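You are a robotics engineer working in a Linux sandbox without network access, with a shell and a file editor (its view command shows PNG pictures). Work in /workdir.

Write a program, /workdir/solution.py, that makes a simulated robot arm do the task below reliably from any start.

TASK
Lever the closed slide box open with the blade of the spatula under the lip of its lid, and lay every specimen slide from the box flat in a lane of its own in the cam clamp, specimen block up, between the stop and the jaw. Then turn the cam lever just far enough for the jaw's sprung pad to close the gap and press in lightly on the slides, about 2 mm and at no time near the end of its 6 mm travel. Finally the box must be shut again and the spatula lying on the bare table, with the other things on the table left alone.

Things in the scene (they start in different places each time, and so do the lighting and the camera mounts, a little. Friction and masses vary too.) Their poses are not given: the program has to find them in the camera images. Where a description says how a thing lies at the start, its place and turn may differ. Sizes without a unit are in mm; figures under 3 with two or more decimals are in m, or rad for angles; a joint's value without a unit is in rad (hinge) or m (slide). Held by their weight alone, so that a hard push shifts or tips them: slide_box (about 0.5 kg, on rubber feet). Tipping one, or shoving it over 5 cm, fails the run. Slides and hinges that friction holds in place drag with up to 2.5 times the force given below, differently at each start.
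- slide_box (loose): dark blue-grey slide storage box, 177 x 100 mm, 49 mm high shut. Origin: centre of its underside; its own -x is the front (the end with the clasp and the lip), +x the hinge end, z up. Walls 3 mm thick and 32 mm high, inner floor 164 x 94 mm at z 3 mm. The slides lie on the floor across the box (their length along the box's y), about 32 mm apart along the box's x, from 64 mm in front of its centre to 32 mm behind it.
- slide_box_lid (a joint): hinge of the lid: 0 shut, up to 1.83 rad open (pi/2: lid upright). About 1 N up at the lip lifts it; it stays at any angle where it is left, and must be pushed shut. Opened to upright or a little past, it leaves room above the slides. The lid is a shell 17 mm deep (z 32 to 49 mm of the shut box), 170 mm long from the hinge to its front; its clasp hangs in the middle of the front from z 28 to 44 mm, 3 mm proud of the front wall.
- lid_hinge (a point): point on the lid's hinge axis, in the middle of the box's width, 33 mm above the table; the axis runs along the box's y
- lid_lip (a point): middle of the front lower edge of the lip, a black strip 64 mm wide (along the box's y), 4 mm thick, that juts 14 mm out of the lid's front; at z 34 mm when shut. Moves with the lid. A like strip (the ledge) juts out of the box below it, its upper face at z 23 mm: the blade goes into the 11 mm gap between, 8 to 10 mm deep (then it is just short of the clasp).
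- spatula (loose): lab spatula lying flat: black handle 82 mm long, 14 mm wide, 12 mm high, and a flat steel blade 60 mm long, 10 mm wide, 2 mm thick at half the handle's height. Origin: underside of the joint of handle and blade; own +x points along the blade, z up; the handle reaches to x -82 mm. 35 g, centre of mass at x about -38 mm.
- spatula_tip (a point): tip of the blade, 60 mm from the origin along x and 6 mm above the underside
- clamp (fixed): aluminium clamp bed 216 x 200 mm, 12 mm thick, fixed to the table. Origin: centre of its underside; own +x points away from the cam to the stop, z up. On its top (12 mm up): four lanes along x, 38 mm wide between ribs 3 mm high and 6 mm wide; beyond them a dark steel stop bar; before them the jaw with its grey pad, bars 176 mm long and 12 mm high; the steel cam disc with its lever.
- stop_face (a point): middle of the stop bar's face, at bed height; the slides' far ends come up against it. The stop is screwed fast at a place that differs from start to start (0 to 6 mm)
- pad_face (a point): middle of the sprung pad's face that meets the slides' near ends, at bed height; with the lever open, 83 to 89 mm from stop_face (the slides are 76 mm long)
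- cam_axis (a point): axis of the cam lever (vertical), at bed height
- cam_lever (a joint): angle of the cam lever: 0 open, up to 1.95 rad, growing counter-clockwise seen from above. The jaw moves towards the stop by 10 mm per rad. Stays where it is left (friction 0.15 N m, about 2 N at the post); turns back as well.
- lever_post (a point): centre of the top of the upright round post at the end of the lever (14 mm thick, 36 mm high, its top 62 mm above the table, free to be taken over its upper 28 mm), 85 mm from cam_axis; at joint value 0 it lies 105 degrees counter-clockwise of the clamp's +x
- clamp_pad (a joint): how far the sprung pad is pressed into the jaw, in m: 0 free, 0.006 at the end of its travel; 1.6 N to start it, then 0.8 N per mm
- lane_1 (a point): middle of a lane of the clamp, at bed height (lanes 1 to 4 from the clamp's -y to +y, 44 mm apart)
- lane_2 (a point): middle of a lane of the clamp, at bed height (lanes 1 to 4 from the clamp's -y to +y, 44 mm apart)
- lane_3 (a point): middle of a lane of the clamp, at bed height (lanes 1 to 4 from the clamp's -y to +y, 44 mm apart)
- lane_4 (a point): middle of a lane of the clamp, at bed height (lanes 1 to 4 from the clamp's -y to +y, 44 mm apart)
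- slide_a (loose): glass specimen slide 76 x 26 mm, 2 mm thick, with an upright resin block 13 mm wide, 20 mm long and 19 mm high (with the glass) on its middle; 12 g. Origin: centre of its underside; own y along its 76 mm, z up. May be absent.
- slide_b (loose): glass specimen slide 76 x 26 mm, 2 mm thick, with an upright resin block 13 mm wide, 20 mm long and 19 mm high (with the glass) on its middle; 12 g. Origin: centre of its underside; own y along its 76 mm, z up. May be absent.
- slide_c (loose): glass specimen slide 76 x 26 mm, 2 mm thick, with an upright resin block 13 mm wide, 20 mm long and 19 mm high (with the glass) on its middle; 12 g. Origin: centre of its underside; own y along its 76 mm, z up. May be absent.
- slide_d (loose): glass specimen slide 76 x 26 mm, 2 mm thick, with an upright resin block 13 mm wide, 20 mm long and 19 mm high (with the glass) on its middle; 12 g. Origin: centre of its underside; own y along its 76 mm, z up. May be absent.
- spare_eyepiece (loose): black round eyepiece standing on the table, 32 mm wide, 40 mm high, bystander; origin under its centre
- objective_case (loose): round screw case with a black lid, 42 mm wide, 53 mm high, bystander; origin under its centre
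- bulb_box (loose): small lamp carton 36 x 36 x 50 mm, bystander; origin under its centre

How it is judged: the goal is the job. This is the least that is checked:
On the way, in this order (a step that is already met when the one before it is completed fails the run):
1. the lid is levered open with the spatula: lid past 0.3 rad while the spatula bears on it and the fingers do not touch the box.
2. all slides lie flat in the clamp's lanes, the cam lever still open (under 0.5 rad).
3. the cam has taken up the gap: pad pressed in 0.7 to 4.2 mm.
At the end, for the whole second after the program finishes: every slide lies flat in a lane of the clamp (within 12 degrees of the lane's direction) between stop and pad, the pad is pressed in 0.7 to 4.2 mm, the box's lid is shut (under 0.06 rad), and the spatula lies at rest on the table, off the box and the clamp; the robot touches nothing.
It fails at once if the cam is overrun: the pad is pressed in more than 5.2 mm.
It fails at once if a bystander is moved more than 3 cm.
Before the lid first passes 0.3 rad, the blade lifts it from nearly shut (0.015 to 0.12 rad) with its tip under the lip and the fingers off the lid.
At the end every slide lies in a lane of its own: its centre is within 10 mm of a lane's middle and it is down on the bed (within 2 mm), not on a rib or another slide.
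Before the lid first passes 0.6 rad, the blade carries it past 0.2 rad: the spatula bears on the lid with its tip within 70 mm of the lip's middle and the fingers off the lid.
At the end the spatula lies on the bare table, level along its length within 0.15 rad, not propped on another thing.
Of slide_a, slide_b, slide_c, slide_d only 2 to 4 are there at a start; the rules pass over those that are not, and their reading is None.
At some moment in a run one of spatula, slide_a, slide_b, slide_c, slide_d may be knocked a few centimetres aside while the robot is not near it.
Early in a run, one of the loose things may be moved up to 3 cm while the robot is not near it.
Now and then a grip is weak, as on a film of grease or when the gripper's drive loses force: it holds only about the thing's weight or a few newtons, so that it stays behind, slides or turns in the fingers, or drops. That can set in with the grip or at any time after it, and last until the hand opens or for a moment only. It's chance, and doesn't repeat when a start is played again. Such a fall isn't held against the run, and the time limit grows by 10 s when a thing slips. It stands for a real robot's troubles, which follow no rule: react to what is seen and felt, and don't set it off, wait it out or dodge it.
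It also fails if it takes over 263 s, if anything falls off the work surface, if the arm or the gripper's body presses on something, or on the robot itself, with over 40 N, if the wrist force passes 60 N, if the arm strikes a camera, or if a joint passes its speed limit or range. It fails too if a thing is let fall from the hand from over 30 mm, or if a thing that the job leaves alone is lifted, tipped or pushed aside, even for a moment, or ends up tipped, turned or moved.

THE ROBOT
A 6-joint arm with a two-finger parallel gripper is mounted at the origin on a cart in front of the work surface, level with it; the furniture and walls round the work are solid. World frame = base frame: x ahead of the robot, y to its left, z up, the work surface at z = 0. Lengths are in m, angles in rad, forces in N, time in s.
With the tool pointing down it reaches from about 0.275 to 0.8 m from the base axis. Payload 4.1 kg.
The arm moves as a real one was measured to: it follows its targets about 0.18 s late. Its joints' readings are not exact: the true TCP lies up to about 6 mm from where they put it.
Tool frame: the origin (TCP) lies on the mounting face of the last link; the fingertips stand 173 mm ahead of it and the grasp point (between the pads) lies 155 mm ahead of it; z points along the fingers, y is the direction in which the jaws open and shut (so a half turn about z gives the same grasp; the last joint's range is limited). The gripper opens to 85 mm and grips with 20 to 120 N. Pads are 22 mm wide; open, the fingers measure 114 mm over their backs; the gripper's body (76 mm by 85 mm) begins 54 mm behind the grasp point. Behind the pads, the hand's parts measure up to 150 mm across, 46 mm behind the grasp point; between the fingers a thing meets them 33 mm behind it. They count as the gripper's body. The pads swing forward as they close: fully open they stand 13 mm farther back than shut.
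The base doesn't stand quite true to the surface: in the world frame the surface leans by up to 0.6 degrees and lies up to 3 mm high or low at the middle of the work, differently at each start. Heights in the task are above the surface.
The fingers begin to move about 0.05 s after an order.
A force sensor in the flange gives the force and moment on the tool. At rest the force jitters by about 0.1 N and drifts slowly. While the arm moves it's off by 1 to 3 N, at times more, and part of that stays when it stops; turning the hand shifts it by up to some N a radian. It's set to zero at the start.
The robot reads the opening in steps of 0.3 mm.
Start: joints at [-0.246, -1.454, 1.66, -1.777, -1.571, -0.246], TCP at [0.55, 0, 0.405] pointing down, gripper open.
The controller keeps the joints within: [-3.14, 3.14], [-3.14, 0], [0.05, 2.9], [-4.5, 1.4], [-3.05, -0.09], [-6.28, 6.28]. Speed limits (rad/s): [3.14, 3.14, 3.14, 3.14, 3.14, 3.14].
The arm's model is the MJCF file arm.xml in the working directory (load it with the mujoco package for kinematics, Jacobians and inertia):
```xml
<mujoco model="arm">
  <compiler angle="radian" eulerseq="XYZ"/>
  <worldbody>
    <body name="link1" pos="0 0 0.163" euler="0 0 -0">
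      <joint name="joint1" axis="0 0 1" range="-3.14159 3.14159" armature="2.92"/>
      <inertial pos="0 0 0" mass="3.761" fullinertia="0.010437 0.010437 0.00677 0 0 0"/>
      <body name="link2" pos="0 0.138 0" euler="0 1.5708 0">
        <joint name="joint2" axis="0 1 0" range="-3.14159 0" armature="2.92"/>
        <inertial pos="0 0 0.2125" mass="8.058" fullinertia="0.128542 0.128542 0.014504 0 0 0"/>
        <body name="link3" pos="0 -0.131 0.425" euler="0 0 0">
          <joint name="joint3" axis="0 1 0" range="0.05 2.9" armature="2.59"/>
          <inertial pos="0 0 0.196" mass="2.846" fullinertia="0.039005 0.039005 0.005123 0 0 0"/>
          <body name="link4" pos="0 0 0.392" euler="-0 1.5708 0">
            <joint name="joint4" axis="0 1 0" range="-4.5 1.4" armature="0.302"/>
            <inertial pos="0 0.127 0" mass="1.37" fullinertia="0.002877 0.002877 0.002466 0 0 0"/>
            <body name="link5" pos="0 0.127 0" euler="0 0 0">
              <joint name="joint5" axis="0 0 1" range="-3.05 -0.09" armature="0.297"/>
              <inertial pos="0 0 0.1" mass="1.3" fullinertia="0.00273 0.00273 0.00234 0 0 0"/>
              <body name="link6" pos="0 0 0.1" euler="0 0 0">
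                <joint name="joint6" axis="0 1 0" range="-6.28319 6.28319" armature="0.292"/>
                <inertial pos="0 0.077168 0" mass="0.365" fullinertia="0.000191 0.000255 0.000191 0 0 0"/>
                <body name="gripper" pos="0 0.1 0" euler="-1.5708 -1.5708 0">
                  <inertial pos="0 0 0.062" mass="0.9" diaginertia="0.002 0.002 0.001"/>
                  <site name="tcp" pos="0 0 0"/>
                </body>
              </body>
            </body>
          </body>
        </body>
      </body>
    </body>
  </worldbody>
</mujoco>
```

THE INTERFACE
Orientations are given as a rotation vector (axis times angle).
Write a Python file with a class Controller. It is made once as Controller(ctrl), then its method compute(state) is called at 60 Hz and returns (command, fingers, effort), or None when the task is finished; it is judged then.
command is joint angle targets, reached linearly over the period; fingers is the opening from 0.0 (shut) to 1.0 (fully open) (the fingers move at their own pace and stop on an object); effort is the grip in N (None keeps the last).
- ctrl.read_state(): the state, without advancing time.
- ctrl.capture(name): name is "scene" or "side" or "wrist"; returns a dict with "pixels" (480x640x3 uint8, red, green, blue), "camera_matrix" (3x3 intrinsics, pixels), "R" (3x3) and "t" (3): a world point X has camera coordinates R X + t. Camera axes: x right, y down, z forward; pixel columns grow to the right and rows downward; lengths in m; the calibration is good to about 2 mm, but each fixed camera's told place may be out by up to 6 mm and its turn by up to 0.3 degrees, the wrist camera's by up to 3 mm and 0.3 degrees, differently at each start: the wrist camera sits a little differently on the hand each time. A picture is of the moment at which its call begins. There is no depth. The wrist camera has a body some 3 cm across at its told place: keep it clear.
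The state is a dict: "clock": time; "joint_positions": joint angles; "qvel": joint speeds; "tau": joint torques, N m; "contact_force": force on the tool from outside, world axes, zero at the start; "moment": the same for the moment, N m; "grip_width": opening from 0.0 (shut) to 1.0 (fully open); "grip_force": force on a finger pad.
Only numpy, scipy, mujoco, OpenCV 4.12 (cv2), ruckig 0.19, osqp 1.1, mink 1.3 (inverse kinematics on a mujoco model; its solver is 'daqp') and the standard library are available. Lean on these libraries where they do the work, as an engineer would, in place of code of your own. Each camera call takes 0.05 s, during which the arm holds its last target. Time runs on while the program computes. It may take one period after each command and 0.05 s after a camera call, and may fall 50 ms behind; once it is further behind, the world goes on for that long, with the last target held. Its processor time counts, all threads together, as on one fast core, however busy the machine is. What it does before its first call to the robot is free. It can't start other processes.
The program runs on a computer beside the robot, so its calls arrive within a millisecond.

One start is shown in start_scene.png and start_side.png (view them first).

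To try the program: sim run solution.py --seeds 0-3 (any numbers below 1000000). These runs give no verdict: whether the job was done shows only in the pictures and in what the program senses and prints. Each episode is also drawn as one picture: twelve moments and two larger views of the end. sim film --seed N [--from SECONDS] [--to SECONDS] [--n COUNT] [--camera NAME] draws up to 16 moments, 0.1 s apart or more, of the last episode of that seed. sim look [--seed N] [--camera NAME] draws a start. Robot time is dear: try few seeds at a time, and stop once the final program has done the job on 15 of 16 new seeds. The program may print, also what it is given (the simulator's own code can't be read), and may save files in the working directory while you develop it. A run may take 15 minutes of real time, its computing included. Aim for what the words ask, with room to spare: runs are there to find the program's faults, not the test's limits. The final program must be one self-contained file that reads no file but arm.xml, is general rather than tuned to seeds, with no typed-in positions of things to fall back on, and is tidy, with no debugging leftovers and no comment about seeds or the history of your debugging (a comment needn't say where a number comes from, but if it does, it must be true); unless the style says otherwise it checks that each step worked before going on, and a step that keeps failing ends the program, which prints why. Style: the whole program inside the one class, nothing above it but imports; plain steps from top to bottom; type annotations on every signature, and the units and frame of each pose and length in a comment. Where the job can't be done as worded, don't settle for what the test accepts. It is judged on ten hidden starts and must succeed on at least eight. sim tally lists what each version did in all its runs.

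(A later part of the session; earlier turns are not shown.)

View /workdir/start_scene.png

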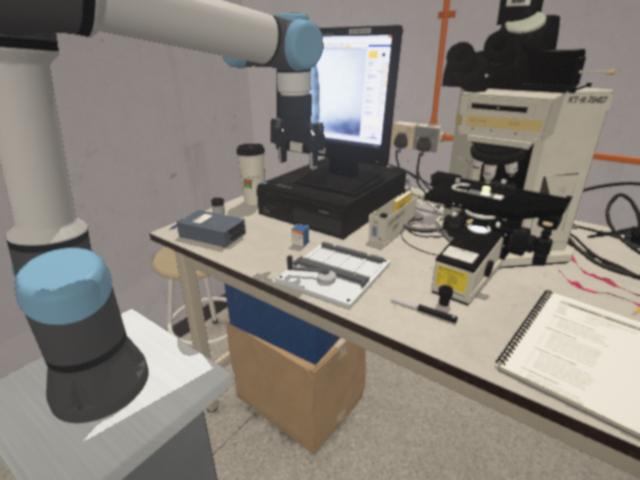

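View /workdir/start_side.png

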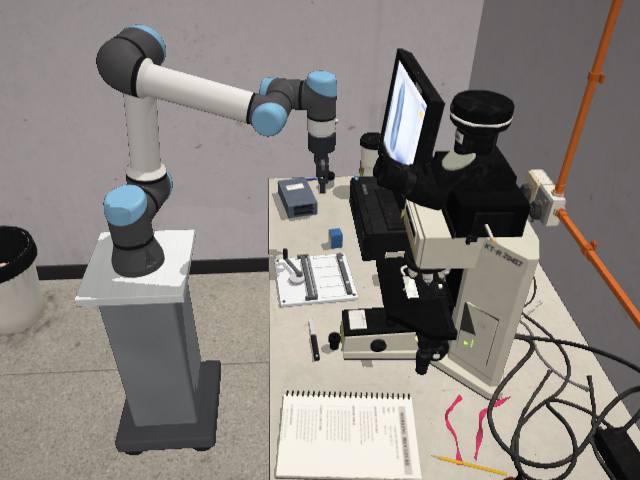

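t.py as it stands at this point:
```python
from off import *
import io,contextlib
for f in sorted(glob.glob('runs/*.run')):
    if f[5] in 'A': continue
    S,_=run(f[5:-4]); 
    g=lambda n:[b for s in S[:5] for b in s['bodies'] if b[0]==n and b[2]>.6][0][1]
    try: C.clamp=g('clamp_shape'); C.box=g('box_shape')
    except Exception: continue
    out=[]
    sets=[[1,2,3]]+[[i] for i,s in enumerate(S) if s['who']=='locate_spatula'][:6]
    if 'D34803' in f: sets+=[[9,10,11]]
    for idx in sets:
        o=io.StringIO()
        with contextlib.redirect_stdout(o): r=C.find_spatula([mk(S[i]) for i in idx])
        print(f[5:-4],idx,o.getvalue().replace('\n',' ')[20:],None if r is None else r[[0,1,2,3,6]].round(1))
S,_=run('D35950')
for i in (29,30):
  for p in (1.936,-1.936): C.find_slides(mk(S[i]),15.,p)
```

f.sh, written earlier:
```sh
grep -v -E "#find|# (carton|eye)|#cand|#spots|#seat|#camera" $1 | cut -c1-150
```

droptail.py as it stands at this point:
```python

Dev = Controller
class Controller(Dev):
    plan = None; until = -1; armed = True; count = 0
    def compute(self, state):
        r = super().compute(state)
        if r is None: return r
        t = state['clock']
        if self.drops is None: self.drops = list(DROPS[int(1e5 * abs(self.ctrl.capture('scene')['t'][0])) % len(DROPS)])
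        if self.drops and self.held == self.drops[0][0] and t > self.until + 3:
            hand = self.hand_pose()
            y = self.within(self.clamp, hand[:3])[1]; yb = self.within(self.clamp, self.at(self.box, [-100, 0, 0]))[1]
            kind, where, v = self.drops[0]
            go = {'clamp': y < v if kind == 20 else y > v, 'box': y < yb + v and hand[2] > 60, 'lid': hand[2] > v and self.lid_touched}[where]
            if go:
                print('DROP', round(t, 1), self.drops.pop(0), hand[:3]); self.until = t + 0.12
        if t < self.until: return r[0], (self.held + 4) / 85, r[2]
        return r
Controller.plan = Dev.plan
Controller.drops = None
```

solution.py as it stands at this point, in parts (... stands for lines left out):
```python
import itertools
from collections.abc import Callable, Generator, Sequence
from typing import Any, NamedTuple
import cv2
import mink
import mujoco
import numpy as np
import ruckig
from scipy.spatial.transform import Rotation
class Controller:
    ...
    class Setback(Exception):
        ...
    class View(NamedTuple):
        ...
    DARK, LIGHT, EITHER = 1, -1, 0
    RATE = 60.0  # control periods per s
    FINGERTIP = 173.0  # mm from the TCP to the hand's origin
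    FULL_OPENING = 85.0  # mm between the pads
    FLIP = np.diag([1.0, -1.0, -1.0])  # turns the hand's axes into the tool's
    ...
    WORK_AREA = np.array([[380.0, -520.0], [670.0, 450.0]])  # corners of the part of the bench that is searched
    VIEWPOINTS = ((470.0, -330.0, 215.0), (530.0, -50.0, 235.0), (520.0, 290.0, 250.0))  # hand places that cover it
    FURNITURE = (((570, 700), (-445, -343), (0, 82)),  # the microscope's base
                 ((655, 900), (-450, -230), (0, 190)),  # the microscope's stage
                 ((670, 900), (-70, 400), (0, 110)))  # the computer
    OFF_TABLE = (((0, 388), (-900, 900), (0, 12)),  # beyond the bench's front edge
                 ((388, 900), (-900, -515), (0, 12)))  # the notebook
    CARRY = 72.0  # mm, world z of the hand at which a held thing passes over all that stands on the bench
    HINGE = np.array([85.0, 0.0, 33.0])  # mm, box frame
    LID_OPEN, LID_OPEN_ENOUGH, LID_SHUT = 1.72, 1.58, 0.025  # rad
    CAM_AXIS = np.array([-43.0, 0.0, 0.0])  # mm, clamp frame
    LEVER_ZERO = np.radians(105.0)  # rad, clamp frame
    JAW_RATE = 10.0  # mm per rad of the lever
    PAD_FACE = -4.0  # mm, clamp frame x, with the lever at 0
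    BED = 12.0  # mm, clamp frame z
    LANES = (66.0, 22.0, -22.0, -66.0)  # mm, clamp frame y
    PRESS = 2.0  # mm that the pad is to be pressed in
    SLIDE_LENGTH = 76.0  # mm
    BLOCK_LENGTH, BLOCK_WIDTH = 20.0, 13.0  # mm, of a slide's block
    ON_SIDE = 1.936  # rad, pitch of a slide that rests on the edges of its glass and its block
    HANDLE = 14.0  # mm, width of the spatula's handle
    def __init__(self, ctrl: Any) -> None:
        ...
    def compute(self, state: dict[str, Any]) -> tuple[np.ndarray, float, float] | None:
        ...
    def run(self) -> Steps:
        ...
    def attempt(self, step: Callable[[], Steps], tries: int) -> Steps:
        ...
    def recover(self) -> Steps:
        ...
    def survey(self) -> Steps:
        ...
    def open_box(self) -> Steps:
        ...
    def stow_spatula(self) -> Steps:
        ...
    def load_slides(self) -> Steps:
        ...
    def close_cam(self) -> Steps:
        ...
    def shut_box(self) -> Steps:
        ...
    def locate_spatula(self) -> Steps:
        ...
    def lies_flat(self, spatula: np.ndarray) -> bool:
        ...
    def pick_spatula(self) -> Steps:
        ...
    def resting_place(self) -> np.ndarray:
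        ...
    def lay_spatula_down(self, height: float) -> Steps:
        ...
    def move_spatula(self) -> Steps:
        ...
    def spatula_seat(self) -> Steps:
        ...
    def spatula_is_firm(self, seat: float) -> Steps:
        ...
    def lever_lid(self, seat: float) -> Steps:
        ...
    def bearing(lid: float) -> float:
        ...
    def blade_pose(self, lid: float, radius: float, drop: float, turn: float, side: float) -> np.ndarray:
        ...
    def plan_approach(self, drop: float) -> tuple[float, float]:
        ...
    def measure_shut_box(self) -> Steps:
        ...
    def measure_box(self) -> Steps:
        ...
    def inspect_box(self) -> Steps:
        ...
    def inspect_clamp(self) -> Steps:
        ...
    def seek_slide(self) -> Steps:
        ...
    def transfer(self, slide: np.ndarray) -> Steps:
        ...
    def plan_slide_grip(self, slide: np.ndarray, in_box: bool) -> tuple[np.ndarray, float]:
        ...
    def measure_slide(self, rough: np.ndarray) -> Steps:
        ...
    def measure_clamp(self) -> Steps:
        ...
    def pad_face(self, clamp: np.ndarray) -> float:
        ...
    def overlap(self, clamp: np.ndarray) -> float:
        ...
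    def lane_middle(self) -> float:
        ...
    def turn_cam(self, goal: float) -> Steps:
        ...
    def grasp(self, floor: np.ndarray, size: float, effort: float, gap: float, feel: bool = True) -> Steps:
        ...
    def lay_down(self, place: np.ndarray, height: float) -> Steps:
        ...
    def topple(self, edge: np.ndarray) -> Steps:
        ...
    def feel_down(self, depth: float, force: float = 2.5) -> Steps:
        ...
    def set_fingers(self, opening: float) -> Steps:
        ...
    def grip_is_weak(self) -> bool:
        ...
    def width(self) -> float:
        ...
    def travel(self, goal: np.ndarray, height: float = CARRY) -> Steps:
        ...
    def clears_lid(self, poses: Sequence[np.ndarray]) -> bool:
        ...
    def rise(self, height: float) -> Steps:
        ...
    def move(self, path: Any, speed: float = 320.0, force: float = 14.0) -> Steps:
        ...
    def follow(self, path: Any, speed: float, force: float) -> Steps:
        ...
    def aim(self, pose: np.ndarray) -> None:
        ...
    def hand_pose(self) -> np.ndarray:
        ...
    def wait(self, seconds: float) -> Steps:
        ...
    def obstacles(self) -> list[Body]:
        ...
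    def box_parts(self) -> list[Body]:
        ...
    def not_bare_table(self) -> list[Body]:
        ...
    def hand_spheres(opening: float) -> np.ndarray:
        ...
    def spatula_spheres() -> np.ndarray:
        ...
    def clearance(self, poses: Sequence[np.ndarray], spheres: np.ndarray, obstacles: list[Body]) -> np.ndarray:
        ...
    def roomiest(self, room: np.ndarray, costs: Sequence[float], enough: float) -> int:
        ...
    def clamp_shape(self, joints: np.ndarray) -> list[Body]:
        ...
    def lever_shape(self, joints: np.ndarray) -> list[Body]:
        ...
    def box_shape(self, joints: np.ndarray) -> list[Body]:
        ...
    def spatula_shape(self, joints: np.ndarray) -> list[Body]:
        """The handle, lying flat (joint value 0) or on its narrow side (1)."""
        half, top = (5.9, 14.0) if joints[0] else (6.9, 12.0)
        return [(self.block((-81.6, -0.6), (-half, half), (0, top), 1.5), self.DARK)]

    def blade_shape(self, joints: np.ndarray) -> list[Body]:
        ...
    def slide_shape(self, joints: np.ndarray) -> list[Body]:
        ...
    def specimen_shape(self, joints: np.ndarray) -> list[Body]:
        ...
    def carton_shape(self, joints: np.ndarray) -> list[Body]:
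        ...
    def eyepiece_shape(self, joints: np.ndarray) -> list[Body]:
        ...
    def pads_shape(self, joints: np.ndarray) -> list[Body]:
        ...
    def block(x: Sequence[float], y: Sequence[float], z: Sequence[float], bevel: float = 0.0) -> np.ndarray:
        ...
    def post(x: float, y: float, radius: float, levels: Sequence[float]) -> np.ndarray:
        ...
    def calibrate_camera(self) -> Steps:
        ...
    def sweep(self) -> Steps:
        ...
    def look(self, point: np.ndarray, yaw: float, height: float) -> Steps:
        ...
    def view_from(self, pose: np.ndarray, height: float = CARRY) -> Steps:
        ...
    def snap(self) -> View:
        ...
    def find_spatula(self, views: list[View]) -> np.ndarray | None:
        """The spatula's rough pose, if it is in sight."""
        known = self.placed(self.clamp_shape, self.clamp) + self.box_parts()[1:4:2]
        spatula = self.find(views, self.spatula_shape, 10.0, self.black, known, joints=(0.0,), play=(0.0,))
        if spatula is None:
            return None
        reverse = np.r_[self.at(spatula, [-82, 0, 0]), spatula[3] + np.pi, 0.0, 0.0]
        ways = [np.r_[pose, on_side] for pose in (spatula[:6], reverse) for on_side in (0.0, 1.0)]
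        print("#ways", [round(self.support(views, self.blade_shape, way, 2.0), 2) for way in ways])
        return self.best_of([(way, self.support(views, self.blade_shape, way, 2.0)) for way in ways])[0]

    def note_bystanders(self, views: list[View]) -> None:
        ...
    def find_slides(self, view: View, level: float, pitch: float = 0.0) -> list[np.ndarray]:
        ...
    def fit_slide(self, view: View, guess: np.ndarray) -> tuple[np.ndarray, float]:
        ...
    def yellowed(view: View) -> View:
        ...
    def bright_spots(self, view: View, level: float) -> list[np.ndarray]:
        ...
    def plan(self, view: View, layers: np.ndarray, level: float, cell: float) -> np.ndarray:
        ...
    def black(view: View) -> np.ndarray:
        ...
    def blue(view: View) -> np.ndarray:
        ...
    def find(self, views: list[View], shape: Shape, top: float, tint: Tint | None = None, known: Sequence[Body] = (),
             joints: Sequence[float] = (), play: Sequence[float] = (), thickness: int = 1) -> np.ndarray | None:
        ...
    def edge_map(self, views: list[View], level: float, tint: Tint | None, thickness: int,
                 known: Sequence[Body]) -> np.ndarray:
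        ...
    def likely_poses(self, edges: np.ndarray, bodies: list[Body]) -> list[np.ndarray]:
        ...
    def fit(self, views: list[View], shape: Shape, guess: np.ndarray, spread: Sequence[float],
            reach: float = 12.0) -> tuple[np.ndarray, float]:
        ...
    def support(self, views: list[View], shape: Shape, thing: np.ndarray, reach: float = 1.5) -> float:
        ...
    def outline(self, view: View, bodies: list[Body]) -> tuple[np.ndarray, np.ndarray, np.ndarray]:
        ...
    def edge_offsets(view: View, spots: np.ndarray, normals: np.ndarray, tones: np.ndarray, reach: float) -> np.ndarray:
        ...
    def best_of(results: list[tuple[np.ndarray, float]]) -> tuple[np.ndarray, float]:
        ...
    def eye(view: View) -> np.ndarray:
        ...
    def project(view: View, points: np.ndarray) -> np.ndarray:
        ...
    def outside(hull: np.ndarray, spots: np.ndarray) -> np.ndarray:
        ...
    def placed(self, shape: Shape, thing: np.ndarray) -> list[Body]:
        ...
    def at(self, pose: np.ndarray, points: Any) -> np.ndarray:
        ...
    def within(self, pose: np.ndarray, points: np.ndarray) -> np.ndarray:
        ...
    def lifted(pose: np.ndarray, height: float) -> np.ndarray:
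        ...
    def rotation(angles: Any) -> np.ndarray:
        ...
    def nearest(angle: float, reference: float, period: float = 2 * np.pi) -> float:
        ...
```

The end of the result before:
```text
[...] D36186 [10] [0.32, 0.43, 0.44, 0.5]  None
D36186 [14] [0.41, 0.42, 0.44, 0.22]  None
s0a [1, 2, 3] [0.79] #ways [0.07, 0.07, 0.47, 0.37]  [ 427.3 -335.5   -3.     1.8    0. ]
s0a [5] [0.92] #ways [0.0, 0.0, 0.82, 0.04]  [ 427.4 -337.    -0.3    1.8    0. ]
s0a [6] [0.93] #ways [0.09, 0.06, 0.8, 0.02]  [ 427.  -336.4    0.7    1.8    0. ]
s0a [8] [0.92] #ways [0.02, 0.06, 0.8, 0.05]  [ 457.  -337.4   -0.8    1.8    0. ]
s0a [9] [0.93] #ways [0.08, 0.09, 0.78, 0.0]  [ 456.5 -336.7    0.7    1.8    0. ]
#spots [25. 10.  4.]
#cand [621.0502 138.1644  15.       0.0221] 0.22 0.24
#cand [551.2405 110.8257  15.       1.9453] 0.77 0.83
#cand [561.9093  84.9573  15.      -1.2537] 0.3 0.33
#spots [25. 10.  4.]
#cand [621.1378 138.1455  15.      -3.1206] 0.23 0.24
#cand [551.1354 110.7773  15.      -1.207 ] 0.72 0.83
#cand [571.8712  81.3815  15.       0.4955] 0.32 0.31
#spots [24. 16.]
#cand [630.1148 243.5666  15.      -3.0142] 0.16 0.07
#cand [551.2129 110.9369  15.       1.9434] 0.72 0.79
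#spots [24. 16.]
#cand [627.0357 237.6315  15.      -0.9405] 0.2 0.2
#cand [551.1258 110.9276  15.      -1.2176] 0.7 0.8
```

```bash
cd /workdir && python - <<'E'
s=open('solution.py').read()
def rep(a,b,n=1):
    global s
    assert s.count(a)==n,(s.count(a),a)
    s=s.replace(a,b)
rep('''        half, top = (5.9, 14.0) if joints[0] else (6.9, 12.0)
''','''        half, top = 6.9 - joints[0], 12.0 + 2.0 * joints[0]
''')
rep("known, joints=(0.0,), play=(0.0,))","known, joints=(0.0,), play=(0.7,))")
rep('''        return self.best_of([(way, self.support(views, self.blade_shape, way, 2.0)) for way in ways])[0]
''','''        spatula, match = self.best_of([(way, self.support(views, self.blade_shape, way, 2.0)) for way in ways])
        return spatula if match > 0.3 else None
''')
open('solution.py','w').write(s)
E
python t.py | grep -E "^(D34803|35971|36904|D36186|s0a|36082)"
(cat solution.py devtail.py droptail.py; echo "DROPS=[[(20,'box',-25),(20,'box',-10)],[(14,'clamp',30),(14,'lid',100)],[(14,'clamp',60),(20,'clamp',90),(20,'box',10)]]") | sed "s/% len(DROPS)\]/% 1 + {35950:0,36186:1}.get(int(1e5 * abs(self.ctrl.capture('scene')['t'][0])),2)]/" > dev.py; time sim run dev.py --seeds 7,8,9 > o.txt 2>&1; sh f.sh o.txt | grep -v -E "#clamp|#laid"
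```

```text
35971 [1, 2, 3] [0.7, 0.43, 0.25, 0.54] #ways [0.01, 0.0, 0.43, 0.11]  [ 460.2 -334.     2.1    1.5    0. ]
35971 [5] [0.9] #ways [0.09, 0.02, 0.77, 0.02]  [ 478.4 -343.5    2.9    1.5    0. ]
35971 [6] [0.93] #ways [0.09, 0.09, 0.75, 0.05]  [ 478.  -343.3    4.2    1.5    0. ]
35971 [26] [0.9] #ways [0.13, 0.05, 0.8, 0.04]  [ 447.9 -323.6    2.4    1.4    0. ]
35971 [27] [0.92] #ways [0.1, 0.06, 0.73, 0.04]  [ 447.7 -323.6    4.1    1.5    0. ]
36082 [1, 2, 3] [0.91] #ways [0.0, 0.0, 0.72, 0.13]  [ 507.9 -352.7   -2.2    1.4    0. ]
36082 [5] [0.62, 0.92] #ways [0.0, 0.0, 0.62, 0.04]  [ 507.8 -354.5   -2.4    1.4    0. ]
36082 [6] [0.93] #ways [0.04, 0.03, 0.66, 0.0]  [ 507.4 -354.8   -3.3    1.4    0. ]
36082 [11] [0.93] #ways [0.0, 0.0, 0.69, 0.04]  [ 478.  -325.1   -2.4    1.4    0. ]
36082 [12] [0.93] #ways [0.05, 0.03, 0.72, 0.02]  [ 477.5 -325.1   -3.3    1.4    0. ]
36082 [36] [0.92] #ways [0.0, 0.0, 0.72, 0.04]  [ 477.7 -324.5   -2.     1.4    0. ]
36082 [37] [0.93] #ways [0.04, 0.05, 0.71, 0.0]  [ 477.2 -324.6   -3.3    1.4    0. ]
36904 [1, 2, 3] [0.81] #ways [0.01, 0.0, 0.43, 0.08]  [ 512.8 -338.6    1.4    1.7    0. ]
36904 [5] [0.92] #ways [0.0, 0.0, 0.82, 0.04]  [ 527.6 -327.6    1.4    1.7    0. ]
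36904 [6] [0.93] #ways [0.0, 0.0, 0.72, 0.26]  [ 527.7 -327.9    1.4    1.7    0. ]
36904 [24] [0.92] #ways [0.0, 0.0, 0.85, 0.09]  [ 465.6 -368.3    1.2    1.7    0. ]
36904 [25] [0.93] #ways [0.0, 0.0, 0.71, 0.25]  [ 465.4 -368.8    1.2    1.7    0. ]
D34803 [1, 2, 3] [0.91] #ways [0.06, 0.16, 0.79, 0.2]  [ 481.5 -393.1    0.4    1.6    0. ]
D34803 [5] [0.93] #ways [0.08, 0.15, 0.59, 0.05]  [ 480.6 -392.     2.1    1.6    0. ]
D34803 [6] [0.94] #ways [0.09, 0.04, 0.72, 0.05]  [ 480.2 -392.5    2.5    1.6    0. ]
D34803 [8] [0.49, 0.65, 0.42, 0.39] #ways [0.0, 0.0, 0.11, 0.02]  None
D34803 [12] [0.92] #ways [0.05, 0.01, 0.04, 0.74]  [486.9  66.5   1.4   0.    1. ]
D34803 [16] [0.93] #ways [0.12, 0.03, 0.01, 0.68]  [486.8  66.7   1.9   0.    1. ]
D34803 [17] [0.92] #ways [0.04, 0.0, 0.03, 0.82]  [486.9  66.5   1.5   0.    1. ]
D34803 [9, 10, 11] [0.91] #ways [0.1, 0.12, 0.17, 0.73]  [485.8  66.5  -2.4   0.    1. ]
D36186 [1, 2, 3] [0.9] #ways [0.11, 0.18, 0.63, 0.15]  [ 448.9 -391.2   -0.7    1.4    0. ]
D36186 [5] [0.91] #ways [0.11, 0.17, 0.57, 0.02]  [ 449.7 -390.6    1.8    1.4    0. ]
D36186 [6] [0.94] #ways [0.11, 0.14, 0.67, 0.02]  [ 449.3 -390.9    1.3    1.4    0. ]
D36186 [7] [0.92] #ways [0.09, 0.17, 0.53, 0.04]  [ 450.2 -390.6    1.5    1.4    0. ]
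D36186 [8] [0.94] #ways [0.09, 0.13, 0.68, 0.02]  [ 449.6 -390.9    1.4    1.4    0. ]
D36186 [10] [0.38, 0.43, 0.48, 0.54]  None
D36186 [14] [0.37, 0.43, 0.49, 0.23]  None
s0a [1, 2, 3] [0.82] #ways [0.09, 0.09, 0.47, 0.31]  [ 426.8 -335.5   -3.3    1.8    0. ]
s0a [5] [0.92] #ways [0.0, 0.0, 0.82, 0.04]  [ 427.4 -337.1   -0.6    1.8    0. ]
s0a [6] [0.93] #ways [0.09, 0.06, 0.8, 0.02]  [ 427.  -336.3    1.     1.8    0. ]
s0a [8] [0.92] #ways [0.02, 0.06, 0.81, 0.05]  [ 457.  -337.4   -0.9    1.8    0. ]
s0a [9] [0.93] #ways [0.08, 0.11, 0.78, 0.0]  [ 456.4 -336.6    1.1    1.8    0. ]
seed 7: stopped at 220.14 s: the program stopped with an error, or used up its computing time (220.14 s, 30.12 s of it while the program computed)
  peaks (forces smoothed over 0.04 s; joint_speed as a share of its limit): {'wrist_N': 10.77, 'joint_speed': 0.61}
  printed:
    key 35950
    #ways [0.07, 0.22, 0.79, 0.07]
    #ways [0.16, 0.26, 0.85, 0.03]
    #spatula [ 515.269 -399.712   -3.106    1.479   -0.002    0.       0.   ] 0.9318907779809934
    #pick -38.0 -0.19999999999999998 7.8256311561166285
    #touch 2.045529144636865
    19 s, open_box: it slipped out of the fingers
    #ways [0.1, 0.35, 0.8, 0.04]
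    #spatula [ 515.879 -399.711   -2.99     1.484   -0.003    0.       0.   ] 0.9360844770609102
    #pick -38.0 -0.25 12.064892273302576
    #touch 1.903179292717855
    28 s, open_box: it slipped out of the fingers
    #ways [0.16, 0.41, 0.83, 0.02]
    #spatula [ 517.56  -399.831   -3.172    1.486    0.006    0.       0.   ] 0.9414393542739522
    #pick -38.0 -0.25 10.230079173800277
    #touch 1.8005646808110942
    #shut box [547.986 258.913   4.5     1.475  -0.011  -0.001   0.   ] 0.9633185953258974
    #approach (np.float64(-0.17453292519943295), 0.0) 18.282978426279385
    #box [547.693 259.593   4.524   1.475  -0.01   -0.001   1.716] 0.8595765286691863
    #in box [[-69.4, 8.3, 3.7], [33.6, 2.9, 2.7]]
    #slide [532.709 191.316   7.524   1.469   0.      0.   ] (0.0, np.float64(-5.551115123125783e-17)) 12.086422090074237
    DROP 69.7 (20, 'box', -25) [538.488 129.626  77.014]
    70 s, load_slides: it slipped out of the fingers
    #in box [[33.7, 3.1, 2.7]]
    #slide [547.854 293.393   7.524   1.474   0.      0.   ] (0.0, np.float64(-5.551115123125783e-17)) 6.083788298501304
    DROP 81.6 (20, 'box', -10) [551.91  148.77   77.073]
    82 s, load_slides: it slipped out of the fingers
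    #in box []
    #in box [[-179.5, -0.7, 4.9]]
    #stray [530.619  78.096   2.056   2.01    0.      0.   ] 0.8385262665777129
    #slide [530.619  78.096   2.056   2.01    0.      0.   ] (0.0, np.float64(-0.15000000000000002)) 7.573376047888871
    #touch 0.239613374468723
    #on clamp -0.1 0.1 0.004
    #in box []
    #in box []
    #stray [550.104 115.983  16.218   1.853   1.936   0.   ] 0.6020594935215098
    #on clamp -0.0 0.0 0.002
    #in box []
    #in box []
    #stray [550.616 114.615  17.237   1.863   1.936   0.   ] 0.5951952668375455
    #on clamp -0.1 0.0 0.003
    #in box []
    #in box []
    #stray [552.649 108.692  16.514   1.868   1.936   0.   ] 0.604703737596377
    #on clamp -0.1 0.0 0.003
    #in box []
    #in box []
    #stray [553.992 104.668  15.85    1.876   1.936   0.   ] 0.590174305357616
    #on clamp -0.1 0.0 0.002
    #in box []
    #in box []
    #stray [555.468 100.483  17.058   1.88    1.936   0.   ] 0.6206007326872309
    #on clamp -0.1 0.0 0.003
    #in box []
    #in box []
    198 s, load_slides: a slide is missing
    #on clamp -0.1 0.0 0.003
    #in box []
    #in box []
      File "/workdir/dev.py", line 1173, in compute
        r = super().compute(state)
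      File "/workdir/dev.py", line 1165, in compute
        self.emit('log', np.r_[state['clock'], self.pose, state['contact_force'], state['grip_width'] * 85, state['grip_force'], state['joint_position
        ~~~~~~~~~^^^^^^^^^^^^^^^^^^^^^^^^^^^^^^^^^^^^^^^^^^^^^^^^^^^^^^^^^^^^^^^^^^^^^^^^^^^^^^^^^^^^^^^^^^^^^^^^^^^^^^^^^^^^^^^^^^^^^^^^^^^^^^^^^^^^^
      File "/workdir/dev.py", line 1150, in emit
        pickle.dump(a, self.out); self.out.flush()
                                  ~~~~~~~~~~~~~~^^
    OSError: [Errno 27] File too large
     0.42 0.45
    209 s, load_slides: a slide is missing
    #on clamp -0.1 0.1 0.002
    #in box []
    #in box []
    Exception ignored in: <_io.BufferedWriter name='runs/35950.run'>
    OSError: [Errno 27] File too large
seed 8: ran (73.89 s, 5.08 s of it while the program computed)
  peaks (forces smoothed over 0.04 s; joint_speed as a share of its limit): {'wrist_N': 7.24, 'joint_speed': 0.6}
  printed:
    key 36186
    #ways [0.11, 0.18, 0.63, 0.15]
    #ways [0.12, 0.18, 0.75, 0.03]
    #spatula [ 449.618 -390.617   -0.939    1.445    0.009    0.       0.   ] 0.9386909429174118
    #pick -38.0 0.0 21.52708178539671
    #touch 2.090624123444675
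    DROP 22.1 (14, 'clamp', 30) [ 446.52  -155.673  104.572]
    22 s, open_box: it slipped out of the fingers
    31 s, open_box: the spatula is not in sight
    42 s, open_box: the spatula is not in sight
    52 s, open_box: the spatula is not in sight
    62 s, open_box: the spatula is not in sight
    72 s, open_box: the spatula is not in sight
    Gave up: open_box: the spatula is not in sight (6 tries)
seed 9: ran (108.12 s, 10.17 s of it while the program computed)
  peaks (forces smoothed over 0.04 s; joint_speed as a share of its limit): {'wrist_N': 8.57, 'joint_speed': 0.6}
  printed:
    key 34803
    #ways [0.06, 0.16, 0.79, 0.2]
    #ways [0.09, 0.19, 0.83, 0.02]
    #spatula [ 480.488 -392.063    0.665    1.556    0.008    0.       0.   ] 0.947038366880492
    #pick -38.0 0.0 20.988034379842702
    #touch 1.2077842228905222
    DROP 22.1 (14, 'clamp', 60) [446.631 -10.01  123.471]
    22 s, open_box: it slipped out of the fingers
    #ways [0.0, 0.0, 0.12, 0.02]
    #ways [0.1, 0.11, 0.18, 0.71]
    #ways [0.08, 0.02, 0.03, 0.68]
    #spatula [487.298  62.175   0.172   0.      0.012   0.      1.   ] 0.9439329377634937
    #pick -38.0 -0.15 4.359000629847571
    #touch -0.38644912875717985
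    #ways [0.01, 0.13, 0.26, 0.79]
    #spatula [ 470.09  -342.282    0.791    1.552    0.006    0.       1.   ] 0.9395230071555065
    #ways [0.1, 0.03, 0.26, 0.74]
    #spatula [ 466.047 -342.221    0.635    1.55     0.003    0.       1.   ] 0.9403967882429338
    59 s, open_box: the spatula stays on its narrow side
    #ways [0.0, 0.16, 0.28, 0.7]
    #spatula [ 466.088 -342.149    0.375    1.549    0.008    0.       1.   ] 0.931312705587426
    #ways [0.07, 0.04, 0.26, 0.79]
    #spatula [ 461.576 -342.202    0.618    1.546    0.006    0.       1.   ] 0.9451660447155819
    71 s, open_box: the spatula stays on its narrow side
    #ways [0.0, 0.2, 0.27, 0.67]
    #spatula [ 461.549 -342.102    0.76     1.548   -0.004    0.       1.   ] 0.9331162672415823
    #ways [0.11, 0.03, 0.05, 0.75]
    #spatula [ 456.867 -342.194    0.491    1.546    0.004    0.       1.   ] 0.947212129857368
    83 s, open_box: the spatula stays on its narrow side
    #ways [0.01, 0.16, 0.16, 0.72]
    #spatula [ 456.922 -342.194    0.191    1.545    0.009    0.       1.   ] 0.9358229664372775
    #ways [0.05, 0.04, 0.16, 0.81]
    #spatula [ 452.441 -342.23     0.337    1.541    0.013    0.       1.   ] 0.9481054881719678
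    95 s, open_box: the spatula stays on its narrow side
    #ways [0.0, 0.18, 0.12, 0.46]
    #spatula [ 452.446 -342.025    0.178    1.542    0.004    0.       1.   ] 0.9233184253797055
    #ways [0.03, 0.03, 0.25, 0.74]
    #spatula [ 447.651 -342.069    0.892    1.541   -0.004    0.       1.   ] 0.9366213972086448
    106 s, open_box: the spatula stays on its narrow side
    Gave up: open_box: the spatula stays on its narrow side (6 tries)
seed 7 drawn, picture: /workdir/pics/film_46_7.png
seed 8 drawn, picture: /workdir/pics/film_46_8.png
seed 9 drawn, picture: /workdir/pics/film_46_9.png
3 run

real	6m9.636s
user	0m0.047s
sys	0m0.000s
```

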